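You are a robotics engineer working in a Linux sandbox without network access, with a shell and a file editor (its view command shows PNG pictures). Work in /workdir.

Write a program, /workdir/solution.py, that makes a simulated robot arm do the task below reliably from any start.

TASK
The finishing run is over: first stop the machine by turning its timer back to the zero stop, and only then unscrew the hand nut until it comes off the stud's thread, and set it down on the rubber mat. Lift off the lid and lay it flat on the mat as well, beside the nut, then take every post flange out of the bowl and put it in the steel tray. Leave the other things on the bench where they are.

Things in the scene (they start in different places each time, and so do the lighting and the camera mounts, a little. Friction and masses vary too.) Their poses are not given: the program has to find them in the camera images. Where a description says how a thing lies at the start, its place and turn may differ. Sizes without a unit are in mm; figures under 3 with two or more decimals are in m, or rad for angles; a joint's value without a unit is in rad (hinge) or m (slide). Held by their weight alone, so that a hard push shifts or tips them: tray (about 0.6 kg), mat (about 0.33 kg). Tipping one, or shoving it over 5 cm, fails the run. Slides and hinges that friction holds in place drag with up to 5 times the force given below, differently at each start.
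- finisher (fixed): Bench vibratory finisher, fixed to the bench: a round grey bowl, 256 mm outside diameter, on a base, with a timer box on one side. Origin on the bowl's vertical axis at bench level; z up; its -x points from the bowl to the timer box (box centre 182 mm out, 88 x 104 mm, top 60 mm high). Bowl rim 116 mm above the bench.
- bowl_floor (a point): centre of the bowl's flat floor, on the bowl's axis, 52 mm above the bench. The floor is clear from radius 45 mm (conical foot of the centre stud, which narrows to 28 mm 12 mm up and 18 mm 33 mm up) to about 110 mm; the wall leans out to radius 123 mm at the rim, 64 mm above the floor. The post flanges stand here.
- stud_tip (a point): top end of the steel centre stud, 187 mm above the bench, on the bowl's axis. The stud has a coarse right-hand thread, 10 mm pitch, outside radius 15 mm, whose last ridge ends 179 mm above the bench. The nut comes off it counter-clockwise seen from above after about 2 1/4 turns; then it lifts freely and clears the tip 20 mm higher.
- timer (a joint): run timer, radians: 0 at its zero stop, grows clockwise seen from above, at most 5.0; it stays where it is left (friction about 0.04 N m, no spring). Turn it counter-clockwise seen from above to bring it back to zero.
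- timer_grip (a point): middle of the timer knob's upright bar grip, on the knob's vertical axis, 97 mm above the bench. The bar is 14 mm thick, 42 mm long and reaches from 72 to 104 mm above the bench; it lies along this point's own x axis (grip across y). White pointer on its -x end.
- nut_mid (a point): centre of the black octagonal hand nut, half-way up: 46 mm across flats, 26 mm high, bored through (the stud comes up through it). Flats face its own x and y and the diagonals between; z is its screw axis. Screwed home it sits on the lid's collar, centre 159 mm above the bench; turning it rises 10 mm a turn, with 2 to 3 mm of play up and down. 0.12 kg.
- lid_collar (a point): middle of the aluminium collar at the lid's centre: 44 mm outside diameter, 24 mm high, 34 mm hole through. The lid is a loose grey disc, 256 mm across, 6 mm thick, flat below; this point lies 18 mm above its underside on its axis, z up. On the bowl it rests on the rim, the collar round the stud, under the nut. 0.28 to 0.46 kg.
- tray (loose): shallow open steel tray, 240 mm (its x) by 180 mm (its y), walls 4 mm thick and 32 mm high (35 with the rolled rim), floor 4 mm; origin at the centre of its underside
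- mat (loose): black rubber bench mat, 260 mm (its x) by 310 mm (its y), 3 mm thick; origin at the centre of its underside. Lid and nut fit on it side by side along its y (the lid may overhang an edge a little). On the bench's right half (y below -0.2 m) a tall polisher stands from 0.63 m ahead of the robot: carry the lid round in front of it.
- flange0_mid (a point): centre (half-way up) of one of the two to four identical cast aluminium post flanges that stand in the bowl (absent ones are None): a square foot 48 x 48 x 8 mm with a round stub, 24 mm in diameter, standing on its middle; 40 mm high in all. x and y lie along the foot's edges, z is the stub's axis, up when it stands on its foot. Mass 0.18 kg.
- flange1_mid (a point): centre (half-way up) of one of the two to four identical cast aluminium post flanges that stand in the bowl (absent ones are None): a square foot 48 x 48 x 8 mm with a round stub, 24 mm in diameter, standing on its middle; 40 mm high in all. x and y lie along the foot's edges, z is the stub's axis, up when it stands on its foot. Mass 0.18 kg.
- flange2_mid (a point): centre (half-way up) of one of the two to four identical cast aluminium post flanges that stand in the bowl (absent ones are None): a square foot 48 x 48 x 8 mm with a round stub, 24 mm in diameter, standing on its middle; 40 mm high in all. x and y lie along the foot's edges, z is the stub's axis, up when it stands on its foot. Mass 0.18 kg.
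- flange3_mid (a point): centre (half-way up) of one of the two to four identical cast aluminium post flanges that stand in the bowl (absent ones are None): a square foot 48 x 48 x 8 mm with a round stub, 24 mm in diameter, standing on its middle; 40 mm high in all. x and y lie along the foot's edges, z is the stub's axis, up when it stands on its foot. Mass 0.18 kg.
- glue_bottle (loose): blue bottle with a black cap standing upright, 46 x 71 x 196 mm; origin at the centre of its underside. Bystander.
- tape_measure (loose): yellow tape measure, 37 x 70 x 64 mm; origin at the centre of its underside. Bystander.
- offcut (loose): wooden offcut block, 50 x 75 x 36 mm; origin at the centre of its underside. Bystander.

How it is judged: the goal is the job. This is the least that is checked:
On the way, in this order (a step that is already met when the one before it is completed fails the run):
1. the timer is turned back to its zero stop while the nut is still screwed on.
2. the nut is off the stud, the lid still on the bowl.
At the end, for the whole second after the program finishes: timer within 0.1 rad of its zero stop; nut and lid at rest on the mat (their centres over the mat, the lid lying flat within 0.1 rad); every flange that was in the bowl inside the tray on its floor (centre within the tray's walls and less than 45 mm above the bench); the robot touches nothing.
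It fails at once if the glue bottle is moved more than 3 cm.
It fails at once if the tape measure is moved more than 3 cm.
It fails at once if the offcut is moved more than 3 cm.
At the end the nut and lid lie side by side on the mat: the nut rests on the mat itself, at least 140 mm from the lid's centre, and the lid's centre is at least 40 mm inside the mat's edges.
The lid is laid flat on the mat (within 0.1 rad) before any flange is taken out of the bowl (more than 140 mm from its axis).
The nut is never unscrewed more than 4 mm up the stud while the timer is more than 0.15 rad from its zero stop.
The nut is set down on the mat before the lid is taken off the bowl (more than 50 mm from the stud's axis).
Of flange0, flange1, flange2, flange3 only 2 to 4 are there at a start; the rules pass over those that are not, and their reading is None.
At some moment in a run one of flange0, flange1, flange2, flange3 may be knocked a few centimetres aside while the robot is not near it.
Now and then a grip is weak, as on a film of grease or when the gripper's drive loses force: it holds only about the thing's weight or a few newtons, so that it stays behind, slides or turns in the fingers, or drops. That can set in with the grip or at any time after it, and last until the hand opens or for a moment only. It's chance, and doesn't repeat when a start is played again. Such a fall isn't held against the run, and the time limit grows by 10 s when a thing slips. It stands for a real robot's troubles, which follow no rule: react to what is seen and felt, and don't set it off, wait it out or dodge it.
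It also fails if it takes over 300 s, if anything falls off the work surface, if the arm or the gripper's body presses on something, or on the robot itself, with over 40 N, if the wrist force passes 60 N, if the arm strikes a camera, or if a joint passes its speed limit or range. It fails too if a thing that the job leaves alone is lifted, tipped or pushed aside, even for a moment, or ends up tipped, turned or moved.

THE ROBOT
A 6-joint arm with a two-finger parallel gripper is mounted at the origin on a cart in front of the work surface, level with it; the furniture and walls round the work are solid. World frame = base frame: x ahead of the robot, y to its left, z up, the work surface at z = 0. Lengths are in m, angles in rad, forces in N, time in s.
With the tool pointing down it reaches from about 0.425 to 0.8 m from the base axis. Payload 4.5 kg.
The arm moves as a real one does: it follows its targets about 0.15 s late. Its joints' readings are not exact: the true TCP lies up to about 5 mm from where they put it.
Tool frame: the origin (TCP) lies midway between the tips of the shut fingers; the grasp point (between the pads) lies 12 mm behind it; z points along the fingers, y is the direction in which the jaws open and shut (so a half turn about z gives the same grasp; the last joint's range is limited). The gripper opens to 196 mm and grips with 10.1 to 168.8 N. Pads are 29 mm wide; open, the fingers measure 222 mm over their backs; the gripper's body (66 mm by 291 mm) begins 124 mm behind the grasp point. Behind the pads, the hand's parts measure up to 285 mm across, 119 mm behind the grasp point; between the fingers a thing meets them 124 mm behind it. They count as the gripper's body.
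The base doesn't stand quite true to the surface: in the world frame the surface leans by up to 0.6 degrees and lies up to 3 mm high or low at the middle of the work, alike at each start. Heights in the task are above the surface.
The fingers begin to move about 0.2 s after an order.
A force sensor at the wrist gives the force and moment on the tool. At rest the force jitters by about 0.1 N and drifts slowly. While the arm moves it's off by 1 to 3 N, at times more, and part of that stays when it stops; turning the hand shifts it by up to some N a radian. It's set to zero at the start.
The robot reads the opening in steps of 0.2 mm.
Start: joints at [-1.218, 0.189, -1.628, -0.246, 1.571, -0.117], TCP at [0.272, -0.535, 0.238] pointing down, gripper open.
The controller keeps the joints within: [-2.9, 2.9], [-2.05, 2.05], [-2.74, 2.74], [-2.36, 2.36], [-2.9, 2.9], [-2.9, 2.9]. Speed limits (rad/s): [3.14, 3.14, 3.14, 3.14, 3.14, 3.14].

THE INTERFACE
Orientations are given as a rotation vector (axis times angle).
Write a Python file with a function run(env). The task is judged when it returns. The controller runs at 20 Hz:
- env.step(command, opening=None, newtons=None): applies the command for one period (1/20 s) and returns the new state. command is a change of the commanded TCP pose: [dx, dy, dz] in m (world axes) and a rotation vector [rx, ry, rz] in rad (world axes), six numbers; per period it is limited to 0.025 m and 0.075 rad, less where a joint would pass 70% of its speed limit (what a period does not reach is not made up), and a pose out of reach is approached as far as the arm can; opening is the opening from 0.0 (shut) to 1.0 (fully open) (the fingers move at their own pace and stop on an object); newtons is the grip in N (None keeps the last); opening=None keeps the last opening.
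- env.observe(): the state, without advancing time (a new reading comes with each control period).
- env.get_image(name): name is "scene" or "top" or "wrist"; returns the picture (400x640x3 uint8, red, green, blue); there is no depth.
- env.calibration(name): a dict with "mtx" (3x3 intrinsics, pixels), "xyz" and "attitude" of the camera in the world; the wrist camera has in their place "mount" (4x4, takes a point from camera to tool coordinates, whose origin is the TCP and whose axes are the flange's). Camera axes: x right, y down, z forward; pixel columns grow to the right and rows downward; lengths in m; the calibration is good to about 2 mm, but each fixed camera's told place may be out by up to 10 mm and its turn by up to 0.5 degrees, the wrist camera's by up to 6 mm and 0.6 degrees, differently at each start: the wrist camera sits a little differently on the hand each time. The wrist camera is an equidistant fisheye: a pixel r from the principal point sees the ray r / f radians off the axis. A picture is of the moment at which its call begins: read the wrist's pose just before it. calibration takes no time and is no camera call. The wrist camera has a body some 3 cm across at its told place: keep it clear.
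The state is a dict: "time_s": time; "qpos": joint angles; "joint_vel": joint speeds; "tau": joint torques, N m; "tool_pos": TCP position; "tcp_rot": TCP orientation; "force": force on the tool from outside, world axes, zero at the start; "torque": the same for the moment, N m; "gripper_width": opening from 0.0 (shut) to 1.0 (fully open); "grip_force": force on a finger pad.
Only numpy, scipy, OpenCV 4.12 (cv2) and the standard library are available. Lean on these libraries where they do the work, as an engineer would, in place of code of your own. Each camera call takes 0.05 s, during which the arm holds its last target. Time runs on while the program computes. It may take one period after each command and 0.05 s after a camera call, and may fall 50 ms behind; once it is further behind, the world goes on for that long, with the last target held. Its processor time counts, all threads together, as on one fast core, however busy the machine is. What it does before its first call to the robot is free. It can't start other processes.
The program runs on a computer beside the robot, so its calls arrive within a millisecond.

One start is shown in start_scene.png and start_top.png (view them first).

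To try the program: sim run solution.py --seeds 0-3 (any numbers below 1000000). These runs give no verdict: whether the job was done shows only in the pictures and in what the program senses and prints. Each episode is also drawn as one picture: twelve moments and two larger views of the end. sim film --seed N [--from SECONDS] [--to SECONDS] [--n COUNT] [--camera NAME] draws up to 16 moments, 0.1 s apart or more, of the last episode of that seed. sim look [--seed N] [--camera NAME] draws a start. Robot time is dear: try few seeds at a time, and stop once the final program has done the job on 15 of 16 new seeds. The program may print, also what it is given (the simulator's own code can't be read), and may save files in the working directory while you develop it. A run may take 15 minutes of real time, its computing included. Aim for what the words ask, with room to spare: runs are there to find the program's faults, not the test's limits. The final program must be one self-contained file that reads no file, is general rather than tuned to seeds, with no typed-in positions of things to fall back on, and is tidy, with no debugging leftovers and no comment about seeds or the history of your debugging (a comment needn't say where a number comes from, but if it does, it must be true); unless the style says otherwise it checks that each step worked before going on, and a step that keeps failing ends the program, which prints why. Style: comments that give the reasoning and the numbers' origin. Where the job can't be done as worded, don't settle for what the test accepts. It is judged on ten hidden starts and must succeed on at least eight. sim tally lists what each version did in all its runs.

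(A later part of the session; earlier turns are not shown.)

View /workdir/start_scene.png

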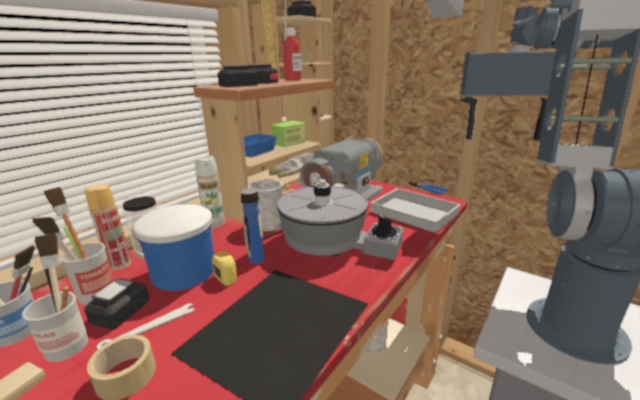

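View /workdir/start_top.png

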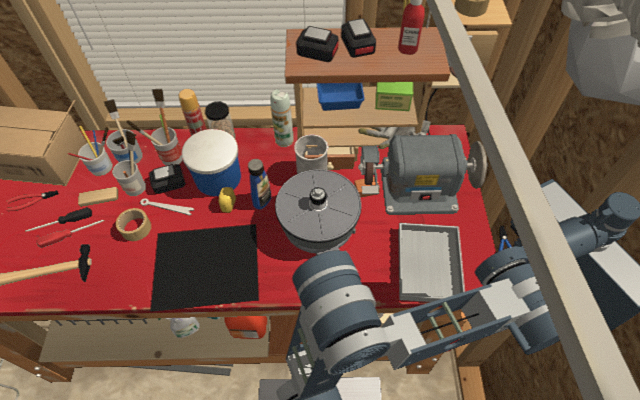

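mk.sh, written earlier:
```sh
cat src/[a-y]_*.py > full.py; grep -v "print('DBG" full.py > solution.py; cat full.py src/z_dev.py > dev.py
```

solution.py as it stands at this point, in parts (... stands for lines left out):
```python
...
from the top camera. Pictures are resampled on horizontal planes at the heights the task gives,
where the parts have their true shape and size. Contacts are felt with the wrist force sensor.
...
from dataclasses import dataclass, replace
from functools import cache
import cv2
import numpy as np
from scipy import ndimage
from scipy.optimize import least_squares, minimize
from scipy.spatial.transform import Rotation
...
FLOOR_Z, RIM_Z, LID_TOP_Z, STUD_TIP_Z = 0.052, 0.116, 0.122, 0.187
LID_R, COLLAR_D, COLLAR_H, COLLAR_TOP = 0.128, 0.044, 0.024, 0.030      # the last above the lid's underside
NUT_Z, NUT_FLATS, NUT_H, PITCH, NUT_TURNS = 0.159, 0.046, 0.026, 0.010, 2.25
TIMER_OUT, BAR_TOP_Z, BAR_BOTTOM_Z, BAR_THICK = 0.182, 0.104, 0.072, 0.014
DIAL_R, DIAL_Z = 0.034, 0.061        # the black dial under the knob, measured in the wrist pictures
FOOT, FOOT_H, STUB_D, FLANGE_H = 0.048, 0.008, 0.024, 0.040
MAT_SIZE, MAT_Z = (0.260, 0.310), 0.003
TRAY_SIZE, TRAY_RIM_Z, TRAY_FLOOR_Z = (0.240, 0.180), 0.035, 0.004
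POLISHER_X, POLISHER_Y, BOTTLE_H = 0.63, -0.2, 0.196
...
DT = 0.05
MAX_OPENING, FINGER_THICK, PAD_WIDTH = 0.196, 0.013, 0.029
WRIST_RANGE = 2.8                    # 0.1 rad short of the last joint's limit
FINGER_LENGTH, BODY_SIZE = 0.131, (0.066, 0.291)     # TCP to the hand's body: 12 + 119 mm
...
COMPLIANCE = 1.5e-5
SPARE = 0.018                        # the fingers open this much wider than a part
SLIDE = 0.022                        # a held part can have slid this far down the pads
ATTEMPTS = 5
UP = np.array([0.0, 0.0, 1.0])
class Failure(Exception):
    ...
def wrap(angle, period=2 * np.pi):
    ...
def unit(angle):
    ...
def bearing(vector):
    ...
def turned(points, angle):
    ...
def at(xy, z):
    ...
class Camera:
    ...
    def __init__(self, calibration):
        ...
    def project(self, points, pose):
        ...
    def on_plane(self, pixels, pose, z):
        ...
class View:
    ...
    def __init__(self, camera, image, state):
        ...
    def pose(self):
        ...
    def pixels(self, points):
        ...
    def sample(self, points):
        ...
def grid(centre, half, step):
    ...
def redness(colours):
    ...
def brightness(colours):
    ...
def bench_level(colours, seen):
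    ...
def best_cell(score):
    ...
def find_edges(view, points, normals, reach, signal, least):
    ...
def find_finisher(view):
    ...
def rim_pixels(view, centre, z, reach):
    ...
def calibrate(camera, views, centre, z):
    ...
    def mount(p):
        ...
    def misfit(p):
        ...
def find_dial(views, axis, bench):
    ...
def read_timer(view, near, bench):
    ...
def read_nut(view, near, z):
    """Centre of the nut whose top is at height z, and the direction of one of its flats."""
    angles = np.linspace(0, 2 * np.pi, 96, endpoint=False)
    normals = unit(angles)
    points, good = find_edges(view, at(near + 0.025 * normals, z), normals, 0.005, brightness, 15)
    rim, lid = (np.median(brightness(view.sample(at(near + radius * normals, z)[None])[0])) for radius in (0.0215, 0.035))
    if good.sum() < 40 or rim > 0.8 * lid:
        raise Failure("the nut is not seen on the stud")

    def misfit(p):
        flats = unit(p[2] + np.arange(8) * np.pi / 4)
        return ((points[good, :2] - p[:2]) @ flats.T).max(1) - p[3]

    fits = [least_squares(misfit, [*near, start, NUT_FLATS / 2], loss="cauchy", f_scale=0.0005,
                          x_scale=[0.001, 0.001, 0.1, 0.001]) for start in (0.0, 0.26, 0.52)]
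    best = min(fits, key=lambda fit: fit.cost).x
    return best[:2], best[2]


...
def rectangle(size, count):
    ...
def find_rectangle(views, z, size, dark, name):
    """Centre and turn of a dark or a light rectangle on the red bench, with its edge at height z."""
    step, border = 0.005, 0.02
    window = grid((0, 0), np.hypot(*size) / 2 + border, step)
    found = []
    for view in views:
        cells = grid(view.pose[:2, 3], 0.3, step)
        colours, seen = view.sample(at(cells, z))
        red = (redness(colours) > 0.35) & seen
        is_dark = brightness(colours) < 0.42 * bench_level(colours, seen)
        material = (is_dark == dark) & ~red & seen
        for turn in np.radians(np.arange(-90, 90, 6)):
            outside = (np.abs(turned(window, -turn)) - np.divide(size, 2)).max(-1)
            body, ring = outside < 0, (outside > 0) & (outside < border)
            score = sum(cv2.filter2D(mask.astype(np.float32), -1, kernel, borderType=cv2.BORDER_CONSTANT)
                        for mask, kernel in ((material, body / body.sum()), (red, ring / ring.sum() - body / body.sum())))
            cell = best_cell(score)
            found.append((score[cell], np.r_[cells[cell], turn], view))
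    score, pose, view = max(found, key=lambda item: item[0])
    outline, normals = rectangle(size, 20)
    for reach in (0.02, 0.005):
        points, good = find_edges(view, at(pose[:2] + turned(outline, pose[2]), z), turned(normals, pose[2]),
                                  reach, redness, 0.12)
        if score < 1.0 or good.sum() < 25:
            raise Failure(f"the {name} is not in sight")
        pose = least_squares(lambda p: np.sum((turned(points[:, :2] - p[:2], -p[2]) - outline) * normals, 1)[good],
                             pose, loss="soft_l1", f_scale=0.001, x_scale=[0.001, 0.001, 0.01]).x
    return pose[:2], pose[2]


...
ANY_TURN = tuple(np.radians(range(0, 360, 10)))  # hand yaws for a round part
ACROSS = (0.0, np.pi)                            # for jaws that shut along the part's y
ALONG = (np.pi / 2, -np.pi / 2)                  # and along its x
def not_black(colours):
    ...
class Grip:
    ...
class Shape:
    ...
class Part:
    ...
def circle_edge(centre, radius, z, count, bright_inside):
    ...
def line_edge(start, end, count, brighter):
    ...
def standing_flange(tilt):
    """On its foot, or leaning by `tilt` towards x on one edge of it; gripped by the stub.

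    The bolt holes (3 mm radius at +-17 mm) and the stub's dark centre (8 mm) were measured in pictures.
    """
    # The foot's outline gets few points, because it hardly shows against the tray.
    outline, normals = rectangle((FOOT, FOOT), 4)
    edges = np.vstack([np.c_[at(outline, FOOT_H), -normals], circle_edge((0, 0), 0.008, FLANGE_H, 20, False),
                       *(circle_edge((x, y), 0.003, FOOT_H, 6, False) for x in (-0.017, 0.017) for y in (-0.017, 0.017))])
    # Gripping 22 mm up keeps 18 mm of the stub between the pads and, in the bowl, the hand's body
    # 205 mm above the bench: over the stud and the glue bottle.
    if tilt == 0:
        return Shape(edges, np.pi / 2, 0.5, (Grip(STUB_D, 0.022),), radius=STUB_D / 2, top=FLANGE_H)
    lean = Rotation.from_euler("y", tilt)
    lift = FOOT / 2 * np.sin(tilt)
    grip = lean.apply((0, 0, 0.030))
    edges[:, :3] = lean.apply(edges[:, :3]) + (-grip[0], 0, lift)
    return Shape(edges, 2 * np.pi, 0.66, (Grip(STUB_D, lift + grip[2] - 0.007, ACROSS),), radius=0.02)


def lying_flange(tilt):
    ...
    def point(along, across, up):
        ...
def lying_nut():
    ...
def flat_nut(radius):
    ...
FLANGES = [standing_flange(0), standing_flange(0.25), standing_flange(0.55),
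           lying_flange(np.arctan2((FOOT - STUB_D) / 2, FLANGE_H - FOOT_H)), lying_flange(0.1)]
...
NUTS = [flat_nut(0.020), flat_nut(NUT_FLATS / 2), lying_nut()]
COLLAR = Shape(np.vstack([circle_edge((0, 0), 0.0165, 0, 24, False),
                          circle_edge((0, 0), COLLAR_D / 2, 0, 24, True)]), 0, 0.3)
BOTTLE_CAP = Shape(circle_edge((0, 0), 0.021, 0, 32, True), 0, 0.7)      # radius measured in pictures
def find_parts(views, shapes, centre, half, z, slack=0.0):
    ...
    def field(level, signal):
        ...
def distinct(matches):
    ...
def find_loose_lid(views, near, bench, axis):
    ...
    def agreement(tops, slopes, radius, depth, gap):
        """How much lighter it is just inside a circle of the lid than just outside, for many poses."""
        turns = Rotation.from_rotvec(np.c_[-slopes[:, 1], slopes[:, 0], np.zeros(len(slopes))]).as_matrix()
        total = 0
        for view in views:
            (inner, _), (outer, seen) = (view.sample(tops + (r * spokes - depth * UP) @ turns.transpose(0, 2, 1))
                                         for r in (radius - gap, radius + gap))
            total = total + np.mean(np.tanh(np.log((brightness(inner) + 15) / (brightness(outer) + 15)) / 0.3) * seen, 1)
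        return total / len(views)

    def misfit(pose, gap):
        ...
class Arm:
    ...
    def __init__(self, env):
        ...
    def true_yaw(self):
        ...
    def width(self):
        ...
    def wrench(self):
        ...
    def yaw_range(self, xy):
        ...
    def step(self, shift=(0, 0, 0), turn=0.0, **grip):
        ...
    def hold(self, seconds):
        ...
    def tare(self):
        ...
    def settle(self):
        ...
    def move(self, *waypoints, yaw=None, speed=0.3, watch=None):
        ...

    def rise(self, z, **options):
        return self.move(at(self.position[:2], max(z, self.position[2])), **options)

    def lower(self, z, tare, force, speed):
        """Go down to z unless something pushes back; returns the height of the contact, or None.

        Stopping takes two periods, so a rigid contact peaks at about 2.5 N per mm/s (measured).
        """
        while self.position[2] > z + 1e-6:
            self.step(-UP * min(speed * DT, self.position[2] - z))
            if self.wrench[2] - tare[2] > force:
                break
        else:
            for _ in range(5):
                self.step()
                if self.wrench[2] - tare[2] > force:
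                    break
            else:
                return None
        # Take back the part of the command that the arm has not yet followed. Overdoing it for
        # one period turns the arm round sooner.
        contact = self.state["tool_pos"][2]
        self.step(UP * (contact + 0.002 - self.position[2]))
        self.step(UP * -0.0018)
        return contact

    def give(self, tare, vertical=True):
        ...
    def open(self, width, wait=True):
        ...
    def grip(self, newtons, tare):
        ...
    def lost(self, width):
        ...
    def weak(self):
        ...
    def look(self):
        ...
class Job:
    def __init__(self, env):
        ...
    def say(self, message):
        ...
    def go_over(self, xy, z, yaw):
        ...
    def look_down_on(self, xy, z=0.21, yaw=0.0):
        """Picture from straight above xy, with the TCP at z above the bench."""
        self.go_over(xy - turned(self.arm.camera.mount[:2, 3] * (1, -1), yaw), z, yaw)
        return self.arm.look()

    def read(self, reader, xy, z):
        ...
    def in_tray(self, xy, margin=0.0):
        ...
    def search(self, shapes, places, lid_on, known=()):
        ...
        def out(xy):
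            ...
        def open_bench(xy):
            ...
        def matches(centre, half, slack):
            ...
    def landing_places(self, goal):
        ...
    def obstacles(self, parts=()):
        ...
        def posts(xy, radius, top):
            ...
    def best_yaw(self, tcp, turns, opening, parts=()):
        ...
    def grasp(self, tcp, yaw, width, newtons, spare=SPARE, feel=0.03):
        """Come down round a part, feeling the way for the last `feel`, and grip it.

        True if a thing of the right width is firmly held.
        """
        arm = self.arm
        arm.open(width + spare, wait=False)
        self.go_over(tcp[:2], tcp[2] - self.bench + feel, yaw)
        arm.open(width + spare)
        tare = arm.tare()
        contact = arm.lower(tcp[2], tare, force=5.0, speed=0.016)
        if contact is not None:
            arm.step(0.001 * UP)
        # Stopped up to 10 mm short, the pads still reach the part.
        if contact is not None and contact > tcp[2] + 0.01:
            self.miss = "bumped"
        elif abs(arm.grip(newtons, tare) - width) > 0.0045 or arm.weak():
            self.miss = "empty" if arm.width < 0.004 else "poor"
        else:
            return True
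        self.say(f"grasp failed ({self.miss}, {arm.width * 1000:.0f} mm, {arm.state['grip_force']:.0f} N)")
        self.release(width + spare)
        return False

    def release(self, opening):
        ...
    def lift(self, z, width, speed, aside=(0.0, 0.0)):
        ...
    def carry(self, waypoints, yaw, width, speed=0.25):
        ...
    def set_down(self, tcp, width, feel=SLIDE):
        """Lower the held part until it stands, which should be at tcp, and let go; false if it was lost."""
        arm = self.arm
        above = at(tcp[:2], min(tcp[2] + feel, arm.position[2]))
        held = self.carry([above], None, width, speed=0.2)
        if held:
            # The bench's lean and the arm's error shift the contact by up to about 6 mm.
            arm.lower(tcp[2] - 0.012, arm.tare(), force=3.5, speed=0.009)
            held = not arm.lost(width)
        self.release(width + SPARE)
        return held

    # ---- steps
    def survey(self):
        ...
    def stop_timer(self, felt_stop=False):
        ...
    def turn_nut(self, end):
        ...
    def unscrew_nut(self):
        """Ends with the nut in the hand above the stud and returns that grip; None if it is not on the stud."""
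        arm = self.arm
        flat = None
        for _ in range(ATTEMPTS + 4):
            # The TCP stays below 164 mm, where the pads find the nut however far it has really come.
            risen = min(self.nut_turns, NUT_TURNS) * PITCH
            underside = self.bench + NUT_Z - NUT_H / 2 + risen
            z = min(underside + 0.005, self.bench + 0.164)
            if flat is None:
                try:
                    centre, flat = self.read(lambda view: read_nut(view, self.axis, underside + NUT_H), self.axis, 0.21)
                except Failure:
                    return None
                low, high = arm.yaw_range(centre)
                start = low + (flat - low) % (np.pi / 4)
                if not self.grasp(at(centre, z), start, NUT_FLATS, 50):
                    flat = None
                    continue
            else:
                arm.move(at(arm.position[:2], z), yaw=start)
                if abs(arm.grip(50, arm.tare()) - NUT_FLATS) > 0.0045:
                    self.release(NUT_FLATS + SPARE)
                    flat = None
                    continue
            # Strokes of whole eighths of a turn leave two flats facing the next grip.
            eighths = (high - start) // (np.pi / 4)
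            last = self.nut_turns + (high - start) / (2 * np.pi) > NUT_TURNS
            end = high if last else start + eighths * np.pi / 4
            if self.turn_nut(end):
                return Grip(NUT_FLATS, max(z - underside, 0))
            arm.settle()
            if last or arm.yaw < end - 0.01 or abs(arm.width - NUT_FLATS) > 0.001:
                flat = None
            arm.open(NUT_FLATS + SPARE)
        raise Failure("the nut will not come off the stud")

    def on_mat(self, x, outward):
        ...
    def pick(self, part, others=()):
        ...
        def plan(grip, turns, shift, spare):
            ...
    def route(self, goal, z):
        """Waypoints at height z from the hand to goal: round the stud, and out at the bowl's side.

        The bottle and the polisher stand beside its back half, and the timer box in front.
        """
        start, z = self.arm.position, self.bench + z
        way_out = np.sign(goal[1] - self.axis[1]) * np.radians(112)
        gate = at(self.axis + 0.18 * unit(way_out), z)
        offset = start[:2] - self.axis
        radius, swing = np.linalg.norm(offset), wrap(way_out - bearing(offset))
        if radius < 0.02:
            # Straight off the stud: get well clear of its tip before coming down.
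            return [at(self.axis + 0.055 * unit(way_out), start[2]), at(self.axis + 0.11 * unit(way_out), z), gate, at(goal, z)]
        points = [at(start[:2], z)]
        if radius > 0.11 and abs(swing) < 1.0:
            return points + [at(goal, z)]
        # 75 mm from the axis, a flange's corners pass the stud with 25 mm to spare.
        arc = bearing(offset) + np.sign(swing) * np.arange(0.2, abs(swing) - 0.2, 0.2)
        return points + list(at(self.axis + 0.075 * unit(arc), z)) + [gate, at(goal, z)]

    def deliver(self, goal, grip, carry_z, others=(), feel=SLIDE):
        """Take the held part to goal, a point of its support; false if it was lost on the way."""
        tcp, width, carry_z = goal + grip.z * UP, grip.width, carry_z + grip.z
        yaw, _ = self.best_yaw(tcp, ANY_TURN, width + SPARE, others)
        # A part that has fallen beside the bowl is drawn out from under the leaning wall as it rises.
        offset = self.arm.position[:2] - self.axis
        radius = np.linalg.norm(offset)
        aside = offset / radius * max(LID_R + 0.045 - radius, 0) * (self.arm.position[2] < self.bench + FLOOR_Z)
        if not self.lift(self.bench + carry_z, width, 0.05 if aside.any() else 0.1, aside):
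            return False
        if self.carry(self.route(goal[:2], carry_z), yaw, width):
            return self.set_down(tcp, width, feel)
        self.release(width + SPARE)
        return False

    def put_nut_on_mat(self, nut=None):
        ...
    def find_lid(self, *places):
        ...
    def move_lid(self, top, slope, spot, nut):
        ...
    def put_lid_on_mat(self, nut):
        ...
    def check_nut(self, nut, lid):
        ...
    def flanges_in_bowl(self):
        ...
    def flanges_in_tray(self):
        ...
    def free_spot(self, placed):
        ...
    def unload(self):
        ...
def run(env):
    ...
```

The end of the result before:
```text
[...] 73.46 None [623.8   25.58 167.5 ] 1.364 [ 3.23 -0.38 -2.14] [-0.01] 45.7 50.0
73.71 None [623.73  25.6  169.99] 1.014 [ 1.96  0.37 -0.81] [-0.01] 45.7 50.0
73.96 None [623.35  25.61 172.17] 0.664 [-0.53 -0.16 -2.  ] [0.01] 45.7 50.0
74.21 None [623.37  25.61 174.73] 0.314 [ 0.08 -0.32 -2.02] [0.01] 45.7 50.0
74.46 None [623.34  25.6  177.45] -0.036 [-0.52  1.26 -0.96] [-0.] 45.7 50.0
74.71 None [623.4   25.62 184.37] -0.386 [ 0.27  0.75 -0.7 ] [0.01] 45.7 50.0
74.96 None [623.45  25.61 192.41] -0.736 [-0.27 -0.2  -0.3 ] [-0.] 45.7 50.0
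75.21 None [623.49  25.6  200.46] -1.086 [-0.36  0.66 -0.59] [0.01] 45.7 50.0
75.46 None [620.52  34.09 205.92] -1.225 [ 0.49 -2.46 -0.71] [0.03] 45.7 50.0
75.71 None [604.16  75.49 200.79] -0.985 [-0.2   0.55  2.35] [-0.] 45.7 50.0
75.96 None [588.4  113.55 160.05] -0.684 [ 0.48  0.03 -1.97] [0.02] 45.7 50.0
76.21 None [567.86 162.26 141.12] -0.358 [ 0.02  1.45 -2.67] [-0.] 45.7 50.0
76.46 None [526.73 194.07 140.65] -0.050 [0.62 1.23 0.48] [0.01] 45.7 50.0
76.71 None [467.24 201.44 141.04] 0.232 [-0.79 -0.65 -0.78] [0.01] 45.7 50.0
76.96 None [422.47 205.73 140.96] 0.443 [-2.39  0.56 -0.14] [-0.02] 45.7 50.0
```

```bash
cd /workdir; python3 - <<'E'
def sub(s,a,b):
    assert a in s,a
    return s.replace(a,b)
s=open('src/e_job.py').read()
s=sub(s,'''        flat = None
        for _ in range(ATTEMPTS + 4):
            # The TCP stays below 164 mm, where the pads find the nut however far it has really come.
''','''        flat, ceiling = None, np.inf
        for _ in range(ATTEMPTS + 4):
''')
s=sub(s,"z = min(underside + 0.005, self.bench + 0.164)","z = min(underside + 0.005, ceiling)")
s=sub(s,'''                if not self.grasp(at(centre, z), start, NUT_FLATS, 50):
                    flat = None
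                    continue
''','''                held = self.grasp(at(centre, z), start, NUT_FLATS, 50)
''')
s=sub(s,'''                if abs(arm.grip(50, arm.tare()) - NUT_FLATS) > 0.0045:
                    self.release(NUT_FLATS + SPARE)
                    flat = None
                    continue
''','''                held = abs(arm.grip(50, arm.tare()) - NUT_FLATS) < 0.0045
                if not held:
                    self.release(NUT_FLATS + SPARE)
            if not held:
                # The count of turns may be wrong. From 164 mm the pads find the nut anywhere on its thread.
                flat, ceiling = None, self.bench + 0.164
                continue
''')
s=sub(s,"force=3.5, speed=0.009","force=3.5, speed=0.008");s=sub(s,"force=5.0, speed=0.016","force=5.0, speed=0.013")
s=sub(s,'''            return [at(self.axis + 0.055 * unit(way_out), start[2]), at(self.axis + 0.11 * unit(way_out), z), gate, at(goal, z)]''','''            clear, low = (self.axis + distance * unit(way_out) for distance in (0.055, 0.11))
            return [at(clear, start[2]), at(low, z), gate, at(goal, z)]''')
s=sub(s,'''        return self.arm.look()

    def read''','''        return self.arm.look()

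    def read''')
s=sub(s,'''        self.release(width + SPARE)
        return False

    def put_nut''','''        self.release(width + SPARE)
        return False

    def put_nut''')
open('src/e_job.py','w').write(s)
s=open('src/d_arm.py').read()
s=sub(s,"peaks at about 2.5 N per mm/s (measured)","peaks at 2 to 4 N per mm/s (measured)")
open('src/d_arm.py','w').write(s)
s=open('src/b_vision.py').read()
s=sub(s,"    rim, lid = (np.median(brightness(view.sample(at(near + radius * normals, z)[None])[0])) for radius in (0.0215, 0.035))","    # Without the nut, the lid's light collar is seen in the place of its black rim.\n    rim, lid = (np.median(brightness(view.sample(at(near + radius * normals, z)[None])[0]))\n                for radius in (0.0215, 0.035))")
s=sub(s,'''            score = sum(cv2.filter2D(mask.astype(np.float32), -1, kernel, borderType=cv2.BORDER_CONSTANT)
                        for mask, kernel in ((material, body / body.sum()), (red, ring / ring.sum() - body / body.sum())))''','''            # 2 for a rectangle full of the material with nothing but bench round it.
            score = sum(cv2.filter2D(mask.astype(np.float32), -1, kernel, borderType=cv2.BORDER_CONSTANT)
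                        for mask, kernel in ((material, body), (red, ring - body)))''')
s=sub(s,"            body, ring = outside < 0, (outside > 0) & (outside < border)\n","            body, ring = (area / area.sum() for area in (outside < 0, (outside > 0) & (outside < border)))\n")
open('src/b_vision.py','w').write(s)
s=open('src/c_parts.py').read()
s=sub(s,'''    edges = np.vstack([np.c_[at(outline, FOOT_H), -normals], circle_edge((0, 0), 0.008, FLANGE_H, 20, False),
                       *(circle_edge((x, y), 0.003, FOOT_H, 6, False) for x in (-0.017, 0.017) for y in (-0.017, 0.017))])''','''    holes = [circle_edge((x, y), 0.003, FOOT_H, 6, False) for x in (-0.017, 0.017) for y in (-0.017, 0.017)]
    edges = np.vstack([np.c_[at(outline, FOOT_H), -normals], circle_edge((0, 0), 0.008, FLANGE_H, 20, False), *holes])''')
s=sub(s,"            total = total + np.mean(np.tanh(np.log((brightness(inner) + 15) / (brightness(outer) + 15)) / 0.3) * seen, 1)","            contrast = np.log((brightness(inner) + 15) / (brightness(outer) + 15))\n            total = total + np.mean(np.tanh(contrast / 0.3) * seen, 1)")
open('src/c_parts.py','w').write(s)
E
sh mk.sh; awk 'length>120' solution.py; sed -n 1,690p solution.py
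```

```text
"""Stop a vibratory finisher, open it and unload its post flanges into the tray.

Everything is found with the wrist camera, because a rafter or the arm often hides the work
from the top camera. Pictures are resampled on horizontal planes at the heights the task gives,
where the parts have their true shape and size. Contacts are felt with the wrist force sensor.
Units are m, rad, N and s. Sizes of parts and of the hand are those of the task description.
"""
from dataclasses import dataclass, replace
from functools import cache

import cv2
import numpy as np
from scipy import ndimage
from scipy.optimize import least_squares, minimize
from scipy.spatial.transform import Rotation

cv2.setNumThreads(1)

# Heights above the bench and radii of the finisher's parts.
FLOOR_Z, RIM_Z, LID_TOP_Z, STUD_TIP_Z = 0.052, 0.116, 0.122, 0.187
LID_R, COLLAR_D, COLLAR_H, COLLAR_TOP = 0.128, 0.044, 0.024, 0.030      # the last above the lid's underside
NUT_Z, NUT_FLATS, NUT_H, PITCH, NUT_TURNS = 0.159, 0.046, 0.026, 0.010, 2.25
TIMER_OUT, BAR_TOP_Z, BAR_BOTTOM_Z, BAR_THICK = 0.182, 0.104, 0.072, 0.014
DIAL_R, DIAL_Z = 0.034, 0.061        # the black dial under the knob, measured in the wrist pictures
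FOOT, FOOT_H, STUB_D, FLANGE_H = 0.048, 0.008, 0.024, 0.040
MAT_SIZE, MAT_Z = (0.260, 0.310), 0.003
TRAY_SIZE, TRAY_RIM_Z, TRAY_FLOOR_Z = (0.240, 0.180), 0.035, 0.004
POLISHER_X, POLISHER_Y, BOTTLE_H = 0.63, -0.2, 0.196

# The robot.
DT = 0.05
MAX_OPENING, FINGER_THICK, PAD_WIDTH = 0.196, 0.013, 0.029
WRIST_RANGE = 2.8                    # 0.1 rad short of the last joint's limit
FINGER_LENGTH, BODY_SIZE = 0.131, (0.066, 0.291)     # TCP to the hand's body: 12 + 119 mm
# Shift per period and newton when yielding. The arm is about 10 N/mm stiff (measured), so this
# takes away a seventh of the force each period, slow enough for its lag of three periods.
COMPLIANCE = 1.5e-5
SPARE = 0.018                        # the fingers open this much wider than a part
SLIDE = 0.022                        # a held part can have slid this far down the pads
ATTEMPTS = 5
UP = np.array([0.0, 0.0, 1.0])


class Failure(Exception):
    """A step could not be done; the message says why."""


def wrap(angle, period=2 * np.pi):
    return (angle + period / 2) % period - period / 2


def unit(angle):
    return np.stack([np.cos(angle), np.sin(angle)], -1)


def bearing(vector):
    return np.arctan2(vector[1], vector[0])


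def turned(points, angle):
    c, s = np.cos(angle), np.sin(angle)
    return np.asarray(points) @ np.array([[c, s], [-s, c]])


def at(xy, z):
    """Points of the plane, raised to height z."""
    xy = np.asarray(xy, float)
    return np.concatenate([xy, np.broadcast_to(z, xy.shape[:-1])[..., None]], -1)


# ---------------------------------------------------------------------------- camera

class Camera:
    """The wrist fisheye; its mount is corrected once by calibrate()."""

    def __init__(self, calibration):
        matrix = np.asarray(calibration["mtx"])
        self.focal, self.centre = np.diag(matrix)[:2], matrix[:2, 2]
        self.mount = np.array(calibration["mount"])

    def project(self, points, pose):
        local = (points - pose[:3, 3]) @ pose[:3, :3]
        off_axis = np.hypot(local[..., :1], local[..., 1:2]) + 1e-12
        return self.centre + self.focal * local[..., :2] * np.arctan2(off_axis, local[..., 2:]) / off_axis

    def on_plane(self, pixels, pose, z):
        """Where the pixels' rays meet the horizontal plane at height z."""
        angles = (pixels - self.centre) / self.focal
        off_axis = np.linalg.norm(angles, axis=-1, keepdims=True)
        rays = np.concatenate([angles * np.sinc(off_axis / np.pi), np.cos(off_axis)], -1) @ pose[:3, :3].T
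        return pose[:2, 3] + rays[..., :2] * (z - pose[2, 3]) / rays[..., 2:]


class View:
    """A wrist picture with the tool pose at which it was taken."""

    def __init__(self, camera, image, state):
        self.camera = camera
        self.image = image.astype(np.float32)
        self.tool = np.eye(4)
        self.tool[:3, :3] = Rotation.from_rotvec(state["tcp_rot"]).as_matrix()
        self.tool[:3, 3] = state["tool_pos"]
        # The hand's body fills the picture from about row 250 down. The fingers are masked with
        # 10 mm to spare for the error of the mount.
        self.clear = np.ones(image.shape[:2], np.uint8)
        self.clear[248:] = 0
        inner = state["gripper_width"] * MAX_OPENING / 2
        for side in (-1, 1):
            corners = np.array([(x, side * y, z) for x in (-0.025, 0.025) for z in (0.0, -0.12)
                                for y in (inner - 0.010, inner + FINGER_THICK + 0.010)])
            outline = camera.project(corners, camera.mount).astype(np.int32)
            cv2.fillConvexPoly(self.clear, cv2.convexHull(outline), 0)

    @property
    def pose(self):
        return self.tool @ self.camera.mount

    def pixels(self, points):
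        return self.camera.project(points, self.pose)

    def sample(self, points):
        """Colours at a 2-D array of world points, and which of the points are in sight."""
        pixels = self.pixels(points).astype(np.float32)
        colours = cv2.remap(self.image, pixels, None, cv2.INTER_LINEAR, borderMode=cv2.BORDER_REPLICATE)
        return colours, cv2.remap(self.clear, pixels, None, cv2.INTER_NEAREST) > 0


def grid(centre, half, step):
    """World xy of a plan picture's cells; rows run along x and columns along y."""
    x, y = (np.arange(-round(h / step), round(h / step) + 1) * step for h in np.broadcast_to(half, 2))
    return np.stack(np.meshgrid(x, y, indexing="ij"), -1) + centre


def redness(colours):
    """About 0 on grey and black things and 0.5 or more on the red bench, lit or in shadow."""
    red, green, blue = np.moveaxis(colours, -1, 0)
    return (red - np.maximum(green, blue)) / (red + 20)


def brightness(colours):
    """The green channel, in which the red bench and its reflections count least."""
    return colours[..., 1]


def bench_level(colours, seen):
    """The bench's red as a measure of the light. The mat's green is under a third of it, the lid's over two thirds."""
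    return np.median(colours[(redness(colours) > 0.35) & seen, 0])


def best_cell(score):
    return np.unravel_index(np.argmax(score), score.shape)


def find_edges(view, points, normals, reach, signal, least):
    """Search along the normals for the steepest rise of signal(colours).

    Returns the edge points and which of them are in sight and rise by `least` over 3 mm.
    """
    step = 0.0005
    offsets = np.arange(-reach, reach + step / 2, step)
    colours, seen = view.sample(points[:, None] + offsets[:, None] * at(normals, 0.0)[:, None])
    slope = ndimage.gaussian_filter1d(signal(colours), 1.5, axis=1, order=1)
    peak = np.argmax(slope, 1)
    inner = np.clip(peak, 1, len(offsets) - 2)
    before, top, after = (slope[np.arange(len(points)), inner + k] for k in (-1, 0, 1))
    shift = np.clip((after - before) / (2 * (2 * top - before - after) + 1e-9), -1, 1)
    good = seen.all(1) & (peak == inner) & (top * 0.003 / step > least)
    return points + (offsets[inner] + shift * step)[:, None] * at(normals, 0.0), good


# ---------------------------------------------------------------------------- finisher

def find_finisher(view):
    """Rough place of the bowl's axis: the centre of the grey disc at the height of the lid."""
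    step = 0.004
    cells = grid(view.pose[:2, 3], 0.4, step)
    colours, seen = view.sample(at(cells, LID_TOP_Z))
    grey = (np.abs(redness(colours)) < 0.15) & (brightness(colours) > 0.42 * bench_level(colours, seen)) & seen
    radius = np.linalg.norm(grid((0, 0), LID_R + 0.02, step), axis=-1)
    disc = (radius < LID_R) & (radius > 0.04)
    ring = (radius > LID_R) & (radius < LID_R + 0.02)
    score = cv2.filter2D(grey.astype(np.float32), -1, disc / disc.sum() - ring / ring.sum(),
                         borderType=cv2.BORDER_CONSTANT)
    cell = best_cell(score)
    if score[cell] < 0.45:
        raise Failure("the finisher's lid is not in sight")
    return cells[cell]


def rim_pixels(view, centre, z, reach):
    """Pixels of the lid's edge wherever the red bench is behind it."""
    normals = unit(np.linspace(0, 2 * np.pi, 120, endpoint=False))
    points, good = find_edges(view, at(centre + LID_R * normals, z), normals, reach,
                              lambda c: c[..., 0] - c[..., 1], 35)
    return view.pixels(points[good])


def calibrate(camera, views, centre, z):
    """Correct the camera's mount so that all views put the lid's edge on one circle.

    The views are turned about the tool axis and taken from two heights, which separates the
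    mount's error from the lid's place. The lid's height z is known from touch. Returns its centre.
    """
    told = camera.mount.copy()

    def mount(p):
        change = np.eye(4)
        change[:3, :3] = Rotation.from_rotvec(p[3:6]).as_matrix()
        change[:3, 3] = p[:3]
        return told @ change

    def misfit(p):
        errors = [np.linalg.norm(camera.on_plane(px, view.tool @ mount(p), z) - p[6:], axis=1) - LID_R
                  for view, px in zip(views, edges)]
        # Weak priors: the stated bounds of the mount's error, 6 mm and 0.6 degrees.
        return np.concatenate([np.concatenate(errors) / 0.0007, p[:3] / 0.006, p[3:6] / 0.01])

    guess = np.r_[np.zeros(6), centre]
    for reach, loss in ((0.022, "soft_l1"), (0.005, "cauchy")):
        edges = [rim_pixels(view, guess[6:], z, reach) for view in views]
        fit = least_squares(misfit, guess, loss=loss, x_scale=0.003)
        guess = fit.x
        camera.mount = mount(guess)
    if np.sum(np.abs(fit.fun) < 1.5) < 20 * len(views):
        raise Failure("the lid's edge is not seen well enough to calibrate the camera")
    return guess[6:]


def find_dial(views, axis, bench):
    """Rough place of the timer knob: the dark disc on a grey plate, 182 mm from the bowl's axis.

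    Glare can wash the dial out in one view, so the evidence of several is pooled.
    """
    places = axis + TIMER_OUT * unit(np.radians(np.arange(360)))
    circle = unit(np.linspace(0, 2 * np.pi, 48, endpoint=False))
    total, count = 0, 0
    for view in views:
        (inside, _), (around, seen) = (view.sample(at(places[:, None] + radius * circle, bench + DIAL_Z))
                                       for radius in (DIAL_R - 0.003, DIAL_R + 0.003))
        contrast = np.clip(np.log((brightness(around) + 10) / (brightness(inside) + 10)) / 0.3, -1, 1)
        grey = (redness(around) < 0.3) & (redness(inside) < 0.4)
        total, count = total + np.sum(contrast * grey * seen, 1), count + seen.sum(1)
    score = total / np.maximum(count, len(circle))
    if score.max() < 0.3:
        raise Failure("the timer knob is not in sight")
    return places[np.argmax(score)]


def read_timer(view, near, bench):
    """The knob's axis and the direction of its white pointer, from straight above."""
    normals = unit(np.linspace(0, 2 * np.pi, 72, endpoint=False))
    centre = near
    for reach in (0.008, 0.003):
        points, good = find_edges(view, at(centre + DIAL_R * normals, bench + DIAL_Z), normals, reach,
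                                  lambda c: np.log(brightness(c) + 10), 0.2)
        if good.sum() < 24:
            raise Failure("the timer's dial is not where it was expected")
        centre = least_squares(lambda p: np.linalg.norm(points[good, :2] - p, axis=1) - DIAL_R, centre,
                               loss="soft_l1", f_scale=0.0003, x_scale=0.001).x
    # The pointer is a thin stripe, 3 to 19 mm from the axis, lighter than the bar on both sides of it.
    # Looked for as such, it is found in shadow and in glare. It may pass a little beside the centre.
    angles, beside = (a.ravel() for a in np.meshgrid(np.arange(0, 2 * np.pi, 0.01), np.linspace(-0.0015, 0.0015, 9)))
    stripes = centre + unit(angles)[:, None] * np.linspace(0.004, 0.018, 15)[:, None]
    right, middle, left = (np.log(10 + brightness(view.sample(at(
        stripes + (unit(angles + np.pi / 2) * (beside + side)[:, None])[:, None], bench + BAR_TOP_Z))[0]))
        for side in (-0.003, 0, 0.003))
    ridge = np.mean(middle - np.maximum(left, right), 1)
    if ridge.max() < 0.2:
        raise Failure("the timer's pointer cannot be read")
    return centre, bearing(np.maximum(ridge - 0.8 * ridge.max(), 0) @ unit(angles))


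def read_nut(view, near, z):
    """Centre of the nut whose top is at height z, and the direction of one of its flats."""
    angles = np.linspace(0, 2 * np.pi, 96, endpoint=False)
    normals = unit(angles)
    points, good = find_edges(view, at(near + 0.025 * normals, z), normals, 0.005, brightness, 15)
    # Without the nut, the lid's light collar is seen in the place of its black rim.
    rim, lid = (np.median(brightness(view.sample(at(near + radius * normals, z)[None])[0]))
                for radius in (0.0215, 0.035))
    if good.sum() < 40 or rim > 0.8 * lid:
        raise Failure("the nut is not seen on the stud")

    def misfit(p):
        flats = unit(p[2] + np.arange(8) * np.pi / 4)
        return ((points[good, :2] - p[:2]) @ flats.T).max(1) - p[3]

    fits = [least_squares(misfit, [*near, start, NUT_FLATS / 2], loss="cauchy", f_scale=0.0005,
                          x_scale=[0.001, 0.001, 0.1, 0.001]) for start in (0.0, 0.26, 0.52)]
    best = min(fits, key=lambda fit: fit.cost).x
    return best[:2], best[2]


# ---------------------------------------------------------------------------- mat and tray

def rectangle(size, count):
    """Points along a centred rectangle's sides, short of the corners, and their outward normals."""
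    along = np.linspace(-0.85, 0.85, count)
    normals = np.repeat(unit(np.arange(4) * np.pi / 2), count, axis=0)
    return (normals + turned(normals, np.pi / 2) * np.tile(along, 4)[:, None]) * size / 2, normals


def find_rectangle(views, z, size, dark, name):
    """Centre and turn of a dark or a light rectangle on the red bench, with its edge at height z."""
    step, border = 0.005, 0.02
    window = grid((0, 0), np.hypot(*size) / 2 + border, step)
    found = []
    for view in views:
        cells = grid(view.pose[:2, 3], 0.3, step)
        colours, seen = view.sample(at(cells, z))
        red = (redness(colours) > 0.35) & seen
        is_dark = brightness(colours) < 0.42 * bench_level(colours, seen)
        material = (is_dark == dark) & ~red & seen
        for turn in np.radians(np.arange(-90, 90, 6)):
            outside = (np.abs(turned(window, -turn)) - np.divide(size, 2)).max(-1)
            body, ring = (area / area.sum() for area in (outside < 0, (outside > 0) & (outside < border)))
            # 2 for a rectangle full of the material with nothing but bench round it.
            score = sum(cv2.filter2D(mask.astype(np.float32), -1, kernel, borderType=cv2.BORDER_CONSTANT)
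                        for mask, kernel in ((material, body), (red, ring - body)))
            cell = best_cell(score)
            found.append((score[cell], np.r_[cells[cell], turn], view))
< truncated lines 322-381 >
...= unit(np.linspace(0, 2 * np.pi, count, endpoint=False))
    return np.c_[at(centre + radius * normals, z), -normals if bright_inside else normals]


def line_edge(start, end, count, brighter):
    return np.c_[np.linspace(start, end, count), np.tile(brighter, (count, 1))]


def standing_flange(tilt):
    """On its foot, or leaning by `tilt` towards x on one edge of it; gripped by the stub.

    The bolt holes (3 mm radius at +-17 mm) and the stub's dark centre (8 mm) were measured in pictures.
    """
    # The foot's outline gets few points, because it hardly shows against the tray.
    outline, normals = rectangle((FOOT, FOOT), 4)
    holes = [circle_edge((x, y), 0.003, FOOT_H, 6, False) for x in (-0.017, 0.017) for y in (-0.017, 0.017)]
    edges = np.vstack([np.c_[at(outline, FOOT_H), -normals], circle_edge((0, 0), 0.008, FLANGE_H, 20, False), *holes])
    # Gripping 22 mm up keeps 18 mm of the stub between the pads and, in the bowl, the hand's body
    # 205 mm above the bench: over the stud and the glue bottle.
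    if tilt == 0:
        return Shape(edges, np.pi / 2, 0.5, (Grip(STUB_D, 0.022),), radius=STUB_D / 2, top=FLANGE_H)
    lean = Rotation.from_euler("y", tilt)
    lift = FOOT / 2 * np.sin(tilt)
    grip = lean.apply((0, 0, 0.030))
    edges[:, :3] = lean.apply(edges[:, :3]) + (-grip[0], 0, lift)
    return Shape(edges, 2 * np.pi, 0.66, (Grip(STUB_D, lift + grip[2] - 0.007, ACROSS),), radius=0.02)


def lying_flange(tilt):
    """On one edge of its foot, the stub pointing along x and `tilt` downwards; gripped across the foot."""
    half, stub = FOOT / 2, STUB_D / 2

    def point(along, across, up):
        along -= FOOT_H
        return (along * np.cos(tilt) + up * np.sin(tilt), across, (up + half) * np.cos(tilt) - along * np.sin(tilt))

    # The foot's upper edge and the stub face the light: from above they make a bright T.
    edges = [line_edge(point(0, -0.021, half), point(0, 0.021, half), 10, (1, 0)),
             line_edge(point(FLANGE_H, -0.008, 0.009), point(FLANGE_H, 0.008, 0.009), 6, (-1, 0))]
    for side in (-1, 1):
        edges += [line_edge(point(0.002, side * half, half), point(0.006, side * half, half), 4, (0, -side)),
                  line_edge(point(FOOT_H, side * 0.013, half), point(FOOT_H, side * 0.022, half), 6, (-1, 0)),
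                  line_edge(point(0.020, side * 0.010, 0.007), point(0.036, side * 0.010, 0.007), 6, (0, -side))]
    # In a tight spot the foot's upper edge is pinched instead, above the stub.
    grips = Grip(FOOT, 0.022, ACROSS), Grip(FOOT_H + 0.002, 0.037, ALONG, 0.026, point(FOOT_H / 2, 0, 0.018)[0])
    return Shape(np.vstack(edges), 2 * np.pi, 0.66, grips, lying=True)


def lying_nut():
    """On one of its flats, the bore along x: a dark rectangle, gripped across the upright flats."""
    outline, normals = rectangle((NUT_H, NUT_FLATS), 10)
    grips = Grip(NUT_FLATS, 0.010, ACROSS, 0.02), Grip(NUT_H, 0.010, ALONG, 0.025)
    return Shape(np.c_[at(outline, 0.033), normals], np.pi, 0.66, grips, lying=True, signal=not_black)


def flat_nut(radius):
    """Only its light ring, from the bore to `radius`, shows on the mat; the pads square it up."""
    edges = [circle_edge((0, 0), 0.015, NUT_H, 24, False), circle_edge((0, 0), radius, NUT_H, 24, True)]
    return Shape(np.vstack(edges), 0, 0.7, (Grip(NUT_FLATS, 0.005, leeway=0.015),), top=NUT_H)


# A toppled flange rests on its stub's end, or more nearly level if the stub has caught on something.
FLANGES = [standing_flange(0), standing_flange(0.25), standing_flange(0.55),
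           lying_flange(np.arctan2((FOOT - STUB_D) / 2, FLANGE_H - FOOT_H)), lying_flange(0.1)]
# In pictures the nut's ring reaches out to 20 mm, but at times to the flats.
NUTS = [flat_nut(0.020), flat_nut(NUT_FLATS / 2), lying_nut()]
COLLAR = Shape(np.vstack([circle_edge((0, 0), 0.0165, 0, 24, False),
                          circle_edge((0, 0), COLLAR_D / 2, 0, 24, True)]), 0, 0.3)
BOTTLE_CAP = Shape(circle_edge((0, 0), 0.021, 0, 32, True), 0, 0.7)      # radius measured in pictures


def find_parts(views, shapes, centre, half, z, slack=0.0):
    """Matches of the shapes, resting at height z within `half` of centre; slack admits poorer ones.

    A match is the mean agreement of the shape's edges with the direction of the picture's
    gradient, so it does not depend on the lighting. Each edge is looked for in the plan picture
    of its own height, which takes care of parallax.
    """
    step, layer, pad = 0.0015, 0.004, 28
    cells = grid(centre, np.add(half, pad * step), step)
    rows, columns = cells.shape[0] - 2 * pad, cells.shape[1] - 2 * pad

    @cache
    def field(level, signal):
        total, count = 0, 0
        for view in views:
            colours, seen = view.sample(at(cells, z + level * layer))
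            slope = np.stack(np.gradient(cv2.GaussianBlur(np.log(signal(colours) + 15), (0, 0), 0.6)))
            # Steps of under some 3 % a cell are noise and count for little.
            total = total + slope / np.sqrt(np.sum(slope ** 2, 0) + 0.03 ** 2) * seen
            count = count + seen
        return (total / np.maximum(count, 1)).astype(np.float32)

    matches = []
    for shape in shapes:
        turns = np.arange(0, max(shape.period - 1e-6, 1e-6), np.radians(7.5))
        levels = np.round(shape.edges[:, 2] / layer).astype(int)
        scores = np.zeros((len(turns), rows, columns), np.float32)
        for score, turn in zip(scores, turns):
            offsets = np.round(turned(shape.edges[:, :2], turn) / step).astype(int) + pad
            directions = (turned(shape.edges[:, 3:], turn) / len(levels)).astype(np.float32)
            for level, (i, j), (dx, dy) in zip(levels, offsets, directions):
                window = field(level, shape.signal)[:, i:i + rows, j:j + columns]
                score += dx * window[0] + dy * window[1]
        best = scores.max(0)
        for i, j in np.argwhere((best > shape.least - slack) & (best == ndimage.maximum_filter(best, 15))):
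            matches.append(Part(shape, cells[i + pad, j + pad], z, turns[np.argmax(scores[:, i, j])], best[i, j]))
    return matches


def distinct(matches):
    """The best of each cluster of matches, best first; two parts' centres are never under 35 mm apart."""
    parts = []
    for part in sorted(matches, key=lambda part: -part.score):
        if all(np.linalg.norm(part.xy - other.xy) > 0.035 for other in parts):
            parts.append(part)
    return parts


def find_loose_lid(views, near, bench, axis):
    """The top of the lid's collar and the lid's slope (downhill vector, rad), or None if it is not seen.

    The collar's light ring is looked for at every height; the lid's edge then confirms one of the
    rings and gives the slope.
    """
    spokes = at(unit(np.linspace(0, 2 * np.pi, 60, endpoint=False)), 0.0)

    def agreement(tops, slopes, radius, depth, gap):
        """How much lighter it is just inside a circle of the lid than just outside, for many poses."""
        turns = Rotation.from_rotvec(np.c_[-slopes[:, 1], slopes[:, 0], np.zeros(len(slopes))]).as_matrix()
        total = 0
        for view in views:
            (inner, _), (outer, seen) = (view.sample(tops + (r * spokes - depth * UP) @ turns.transpose(0, 2, 1))
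                                         for r in (radius - gap, radius + gap))
            contrast = np.log((brightness(inner) + 15) / (brightness(outer) + 15))
            total = total + np.mean(np.tanh(contrast / 0.3) * seen, 1)
        return total / len(views)

    def misfit(pose, gap):
        top, slope = pose[:3] * 0.1, pose[None, 3:]
        ring = agreement(top, slope, COLLAR_D / 2, 0, 0.002) - agreement(top, slope, 0.017, 0, 0.002)
        return -(agreement(top, slope, LID_R, COLLAR_H, gap) + ring / 4)[0]

    # Rings deep inside the bowl belong to the stud's foot or to flanges.
    rings = [ring for z in np.arange(0.027, 0.21, 0.01) for ring in find_parts(views, [COLLAR], near, 0.16, bench + z)
             if z > RIM_Z or np.linalg.norm(ring.xy - axis) > LID_R]
    slopes = grid((0, 0), 0.8, 0.08).reshape(-1, 2)
    fits = []
    for ring in distinct(rings)[:4]:
        top = at(ring.xy, ring.z)
        pose = np.r_[top / 0.1, slopes[np.argmax(agreement(top, slopes, LID_R, COLLAR_H, 0.008))]]
        for gap in (0.006, 0.003, 0.002):
            fit = minimize(misfit, pose, (gap,), "Nelder-Mead",
                           options={"initial_simplex": pose + np.eye(6, 5) * 12 * gap, "xatol": 0.003, "fatol": 0.003})
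            pose = fit.x
        fits.append((fit.fun, pose))
    cost, pose = min(fits, key=lambda item: item[0], default=(0, None))
    return (pose[:3] * 0.1, pose[3:]) if cost < -0.7 else None


# ---------------------------------------------------------------------------- arm

class Arm:
    """Motion with the tool pointing down; yaw is the unwrapped heading of the tool's x axis."""

    def __init__(self, env):
        self.env = env
        self.camera = Camera(env.calibration("wrist"))
        self.state = env.observe()
        self.position = np.array(self.state["tool_pos"])      # as commanded
        self.yaw = self.true_yaw
        self.free_wrench = np.zeros(6)                        # the latest tare
        self.newtons = 0.0                                    # the latest grip
        # The arm's plane passes the base axis at this distance.
        self.side = np.hypot(*self.position[:2]) * np.sin(bearing(self.position) - self.state["qpos"][0])

    @property
    def true_yaw(self):
        return self.state["qpos"][0] - self.state["qpos"][5]

    @property
    def width(self):
        return self.state["gripper_width"] * MAX_OPENING

    @property
    def wrench(self):
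        return np.r_[self.state["force"], self.state["torque"]]

    def yaw_range(self, xy):
        middle = bearing(xy) - np.arcsin(self.side / np.hypot(*xy[:2]))
        return middle - WRIST_RANGE, middle + WRIST_RANGE

    def step(self, shift=(0, 0, 0), turn=0.0, **grip):
        self.state = self.env.step(np.r_[shift, 0, 0, turn], **grip)
        self.position = self.position + shift
        self.yaw += turn

    def hold(self, seconds):
        """Stand still; returns the mean wrench."""
        readings = []
        for _ in range(round(seconds / DT)):
            self.step()
            readings.append(self.wrench)
        return np.mean(readings, 0)

    def tare(self):
        """The sensor drifts with every move, so each contact is judged against a fresh reading."""
        self.settle()
        self.free_wrench = self.hold(0.2)
        return self.free_wrench

    def settle(self):
        for _ in range(20):
            self.step()
            if np.abs(self.state["joint_vel"]).max() < 0.008:
                break

    def move(self, *waypoints, yaw=None, speed=0.3, watch=None):
        """Follow a polyline with a smooth start and stop; ends early, returning False, if watch() is true."""
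        points = np.array([self.position, *waypoints], float)
        lengths = np.r_[0, np.cumsum(np.linalg.norm(np.diff(points, axis=0), axis=1) + 1e-9)]
        turn = 0.0 if yaw is None else yaw - self.yaw
        # Speed ramps of 0.3 s, and 1.4 rad/s to stay under the controller's 0.075 rad a period.
        cruise = max(int(np.ceil(max(lengths[-1] / speed, abs(turn) / 1.4) / DT)), 1)
        shares = np.convolve(np.ones(cruise) / cruise, np.ones(6) / 6)
        for share, done in zip(shares, np.cumsum(shares)):
            target = [np.interp(done * lengths[-1], lengths, points[:, k]) for k in range(3)]
            self.step(target - self.position, share * turn)
            if watch and watch():
                return False
        return True

    def rise(self, z, **options):
        return self.move(at(self.position[:2], max(z, self.position[2])), **options)

    def lower(self, z, tare, force, speed):
        """Go down to z unless something pushes back; returns the height of the contact, or None.

        Stopping takes two periods, so a rigid contact peaks at 2 to 4 N per mm/s (measured).
        """
        while self.position[2] > z + 1e-6:
            self.step(-UP * min(speed * DT, self.position[2] - z))
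            if self.wrench[2] - tare[2] > force:
                break
        else:
            for _ in range(5):
                self.step()
                if self.wrench[2] - tare[2] > force:
                    break
            else:
                return None
        # Take back the part of the command that the arm has not yet followed. Overdoing it for
        # one period turns the arm round sooner.
        contact = self.state["tool_pos"][2]
        self.step(UP * (contact + 0.002 - self.position[2]))
        self.step(UP * -0.0018)
        return contact

    def give(self, tare, vertical=True):
        """One period's shift that yields to the outside force beyond the sensor's error."""
        force = (self.wrench - tare)[:3]
        excess = np.sign(force) * np.maximum(np.abs(force) - 3.0, 0)
        return np.clip(excess * COMPLIANCE, -0.0006, 0.0006) * (1, 1, vertical)

    def open(self, width, wait=True):
        self.step(opening=width / MAX_OPENING)
        for _ in range(50 * wait):
            if abs(self.width - width) < 0.002:
                break
            self.step()

    def grip(self, newtons, tare):
        """Shut the fingers, letting the part centre the hand; returns the opening."""
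        self.newtons = newtons
        self.step(opening=0.0, newtons=newtons)
        widths = []
        while len(widths) < 10 or (np.ptp(widths[-5:]) > 0.0003 and len(widths) < 60):
            self.step(self.give(tare, vertical=False))
            widths.append(self.width)
        return self.width

    def lost(self, width):
        """The fingers have shut past the width of the part they held."""
        return self.width < width - 0.006

    def weak(self):
        return self.state["grip_force"] < self.newtons / 2

    def look(self):
        self.settle()
        self.state = self.env.observe()
        return View(self.camera, self.env.get_image("wrist"), self.state)


# ---------------------------------------------------------------------------- the job

class Job:
    def __init__(self, env):
        self.arm = Arm(env)
        self.bench = 0.0              # height of the bench as the arm reads it
        self.axis = self.knob = None  # of the bowl and of the timer knob
        self.mat = self.tray = None   # centre and turn
        self.bottle = []              # its place, if seen
        self.nut_turns = 0.0
        self.miss = None              # how the last failed grasp ended: bumped, empty or poor
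        self.bumps = []               # where the fingers met something unseen while picking
        self.phantoms = []            # where they shut on nothing though a fallen part seemed to be there

    def say(self, message):
        print(f"{self.arm.state['time_s']:5.1f} s  {message}")
```

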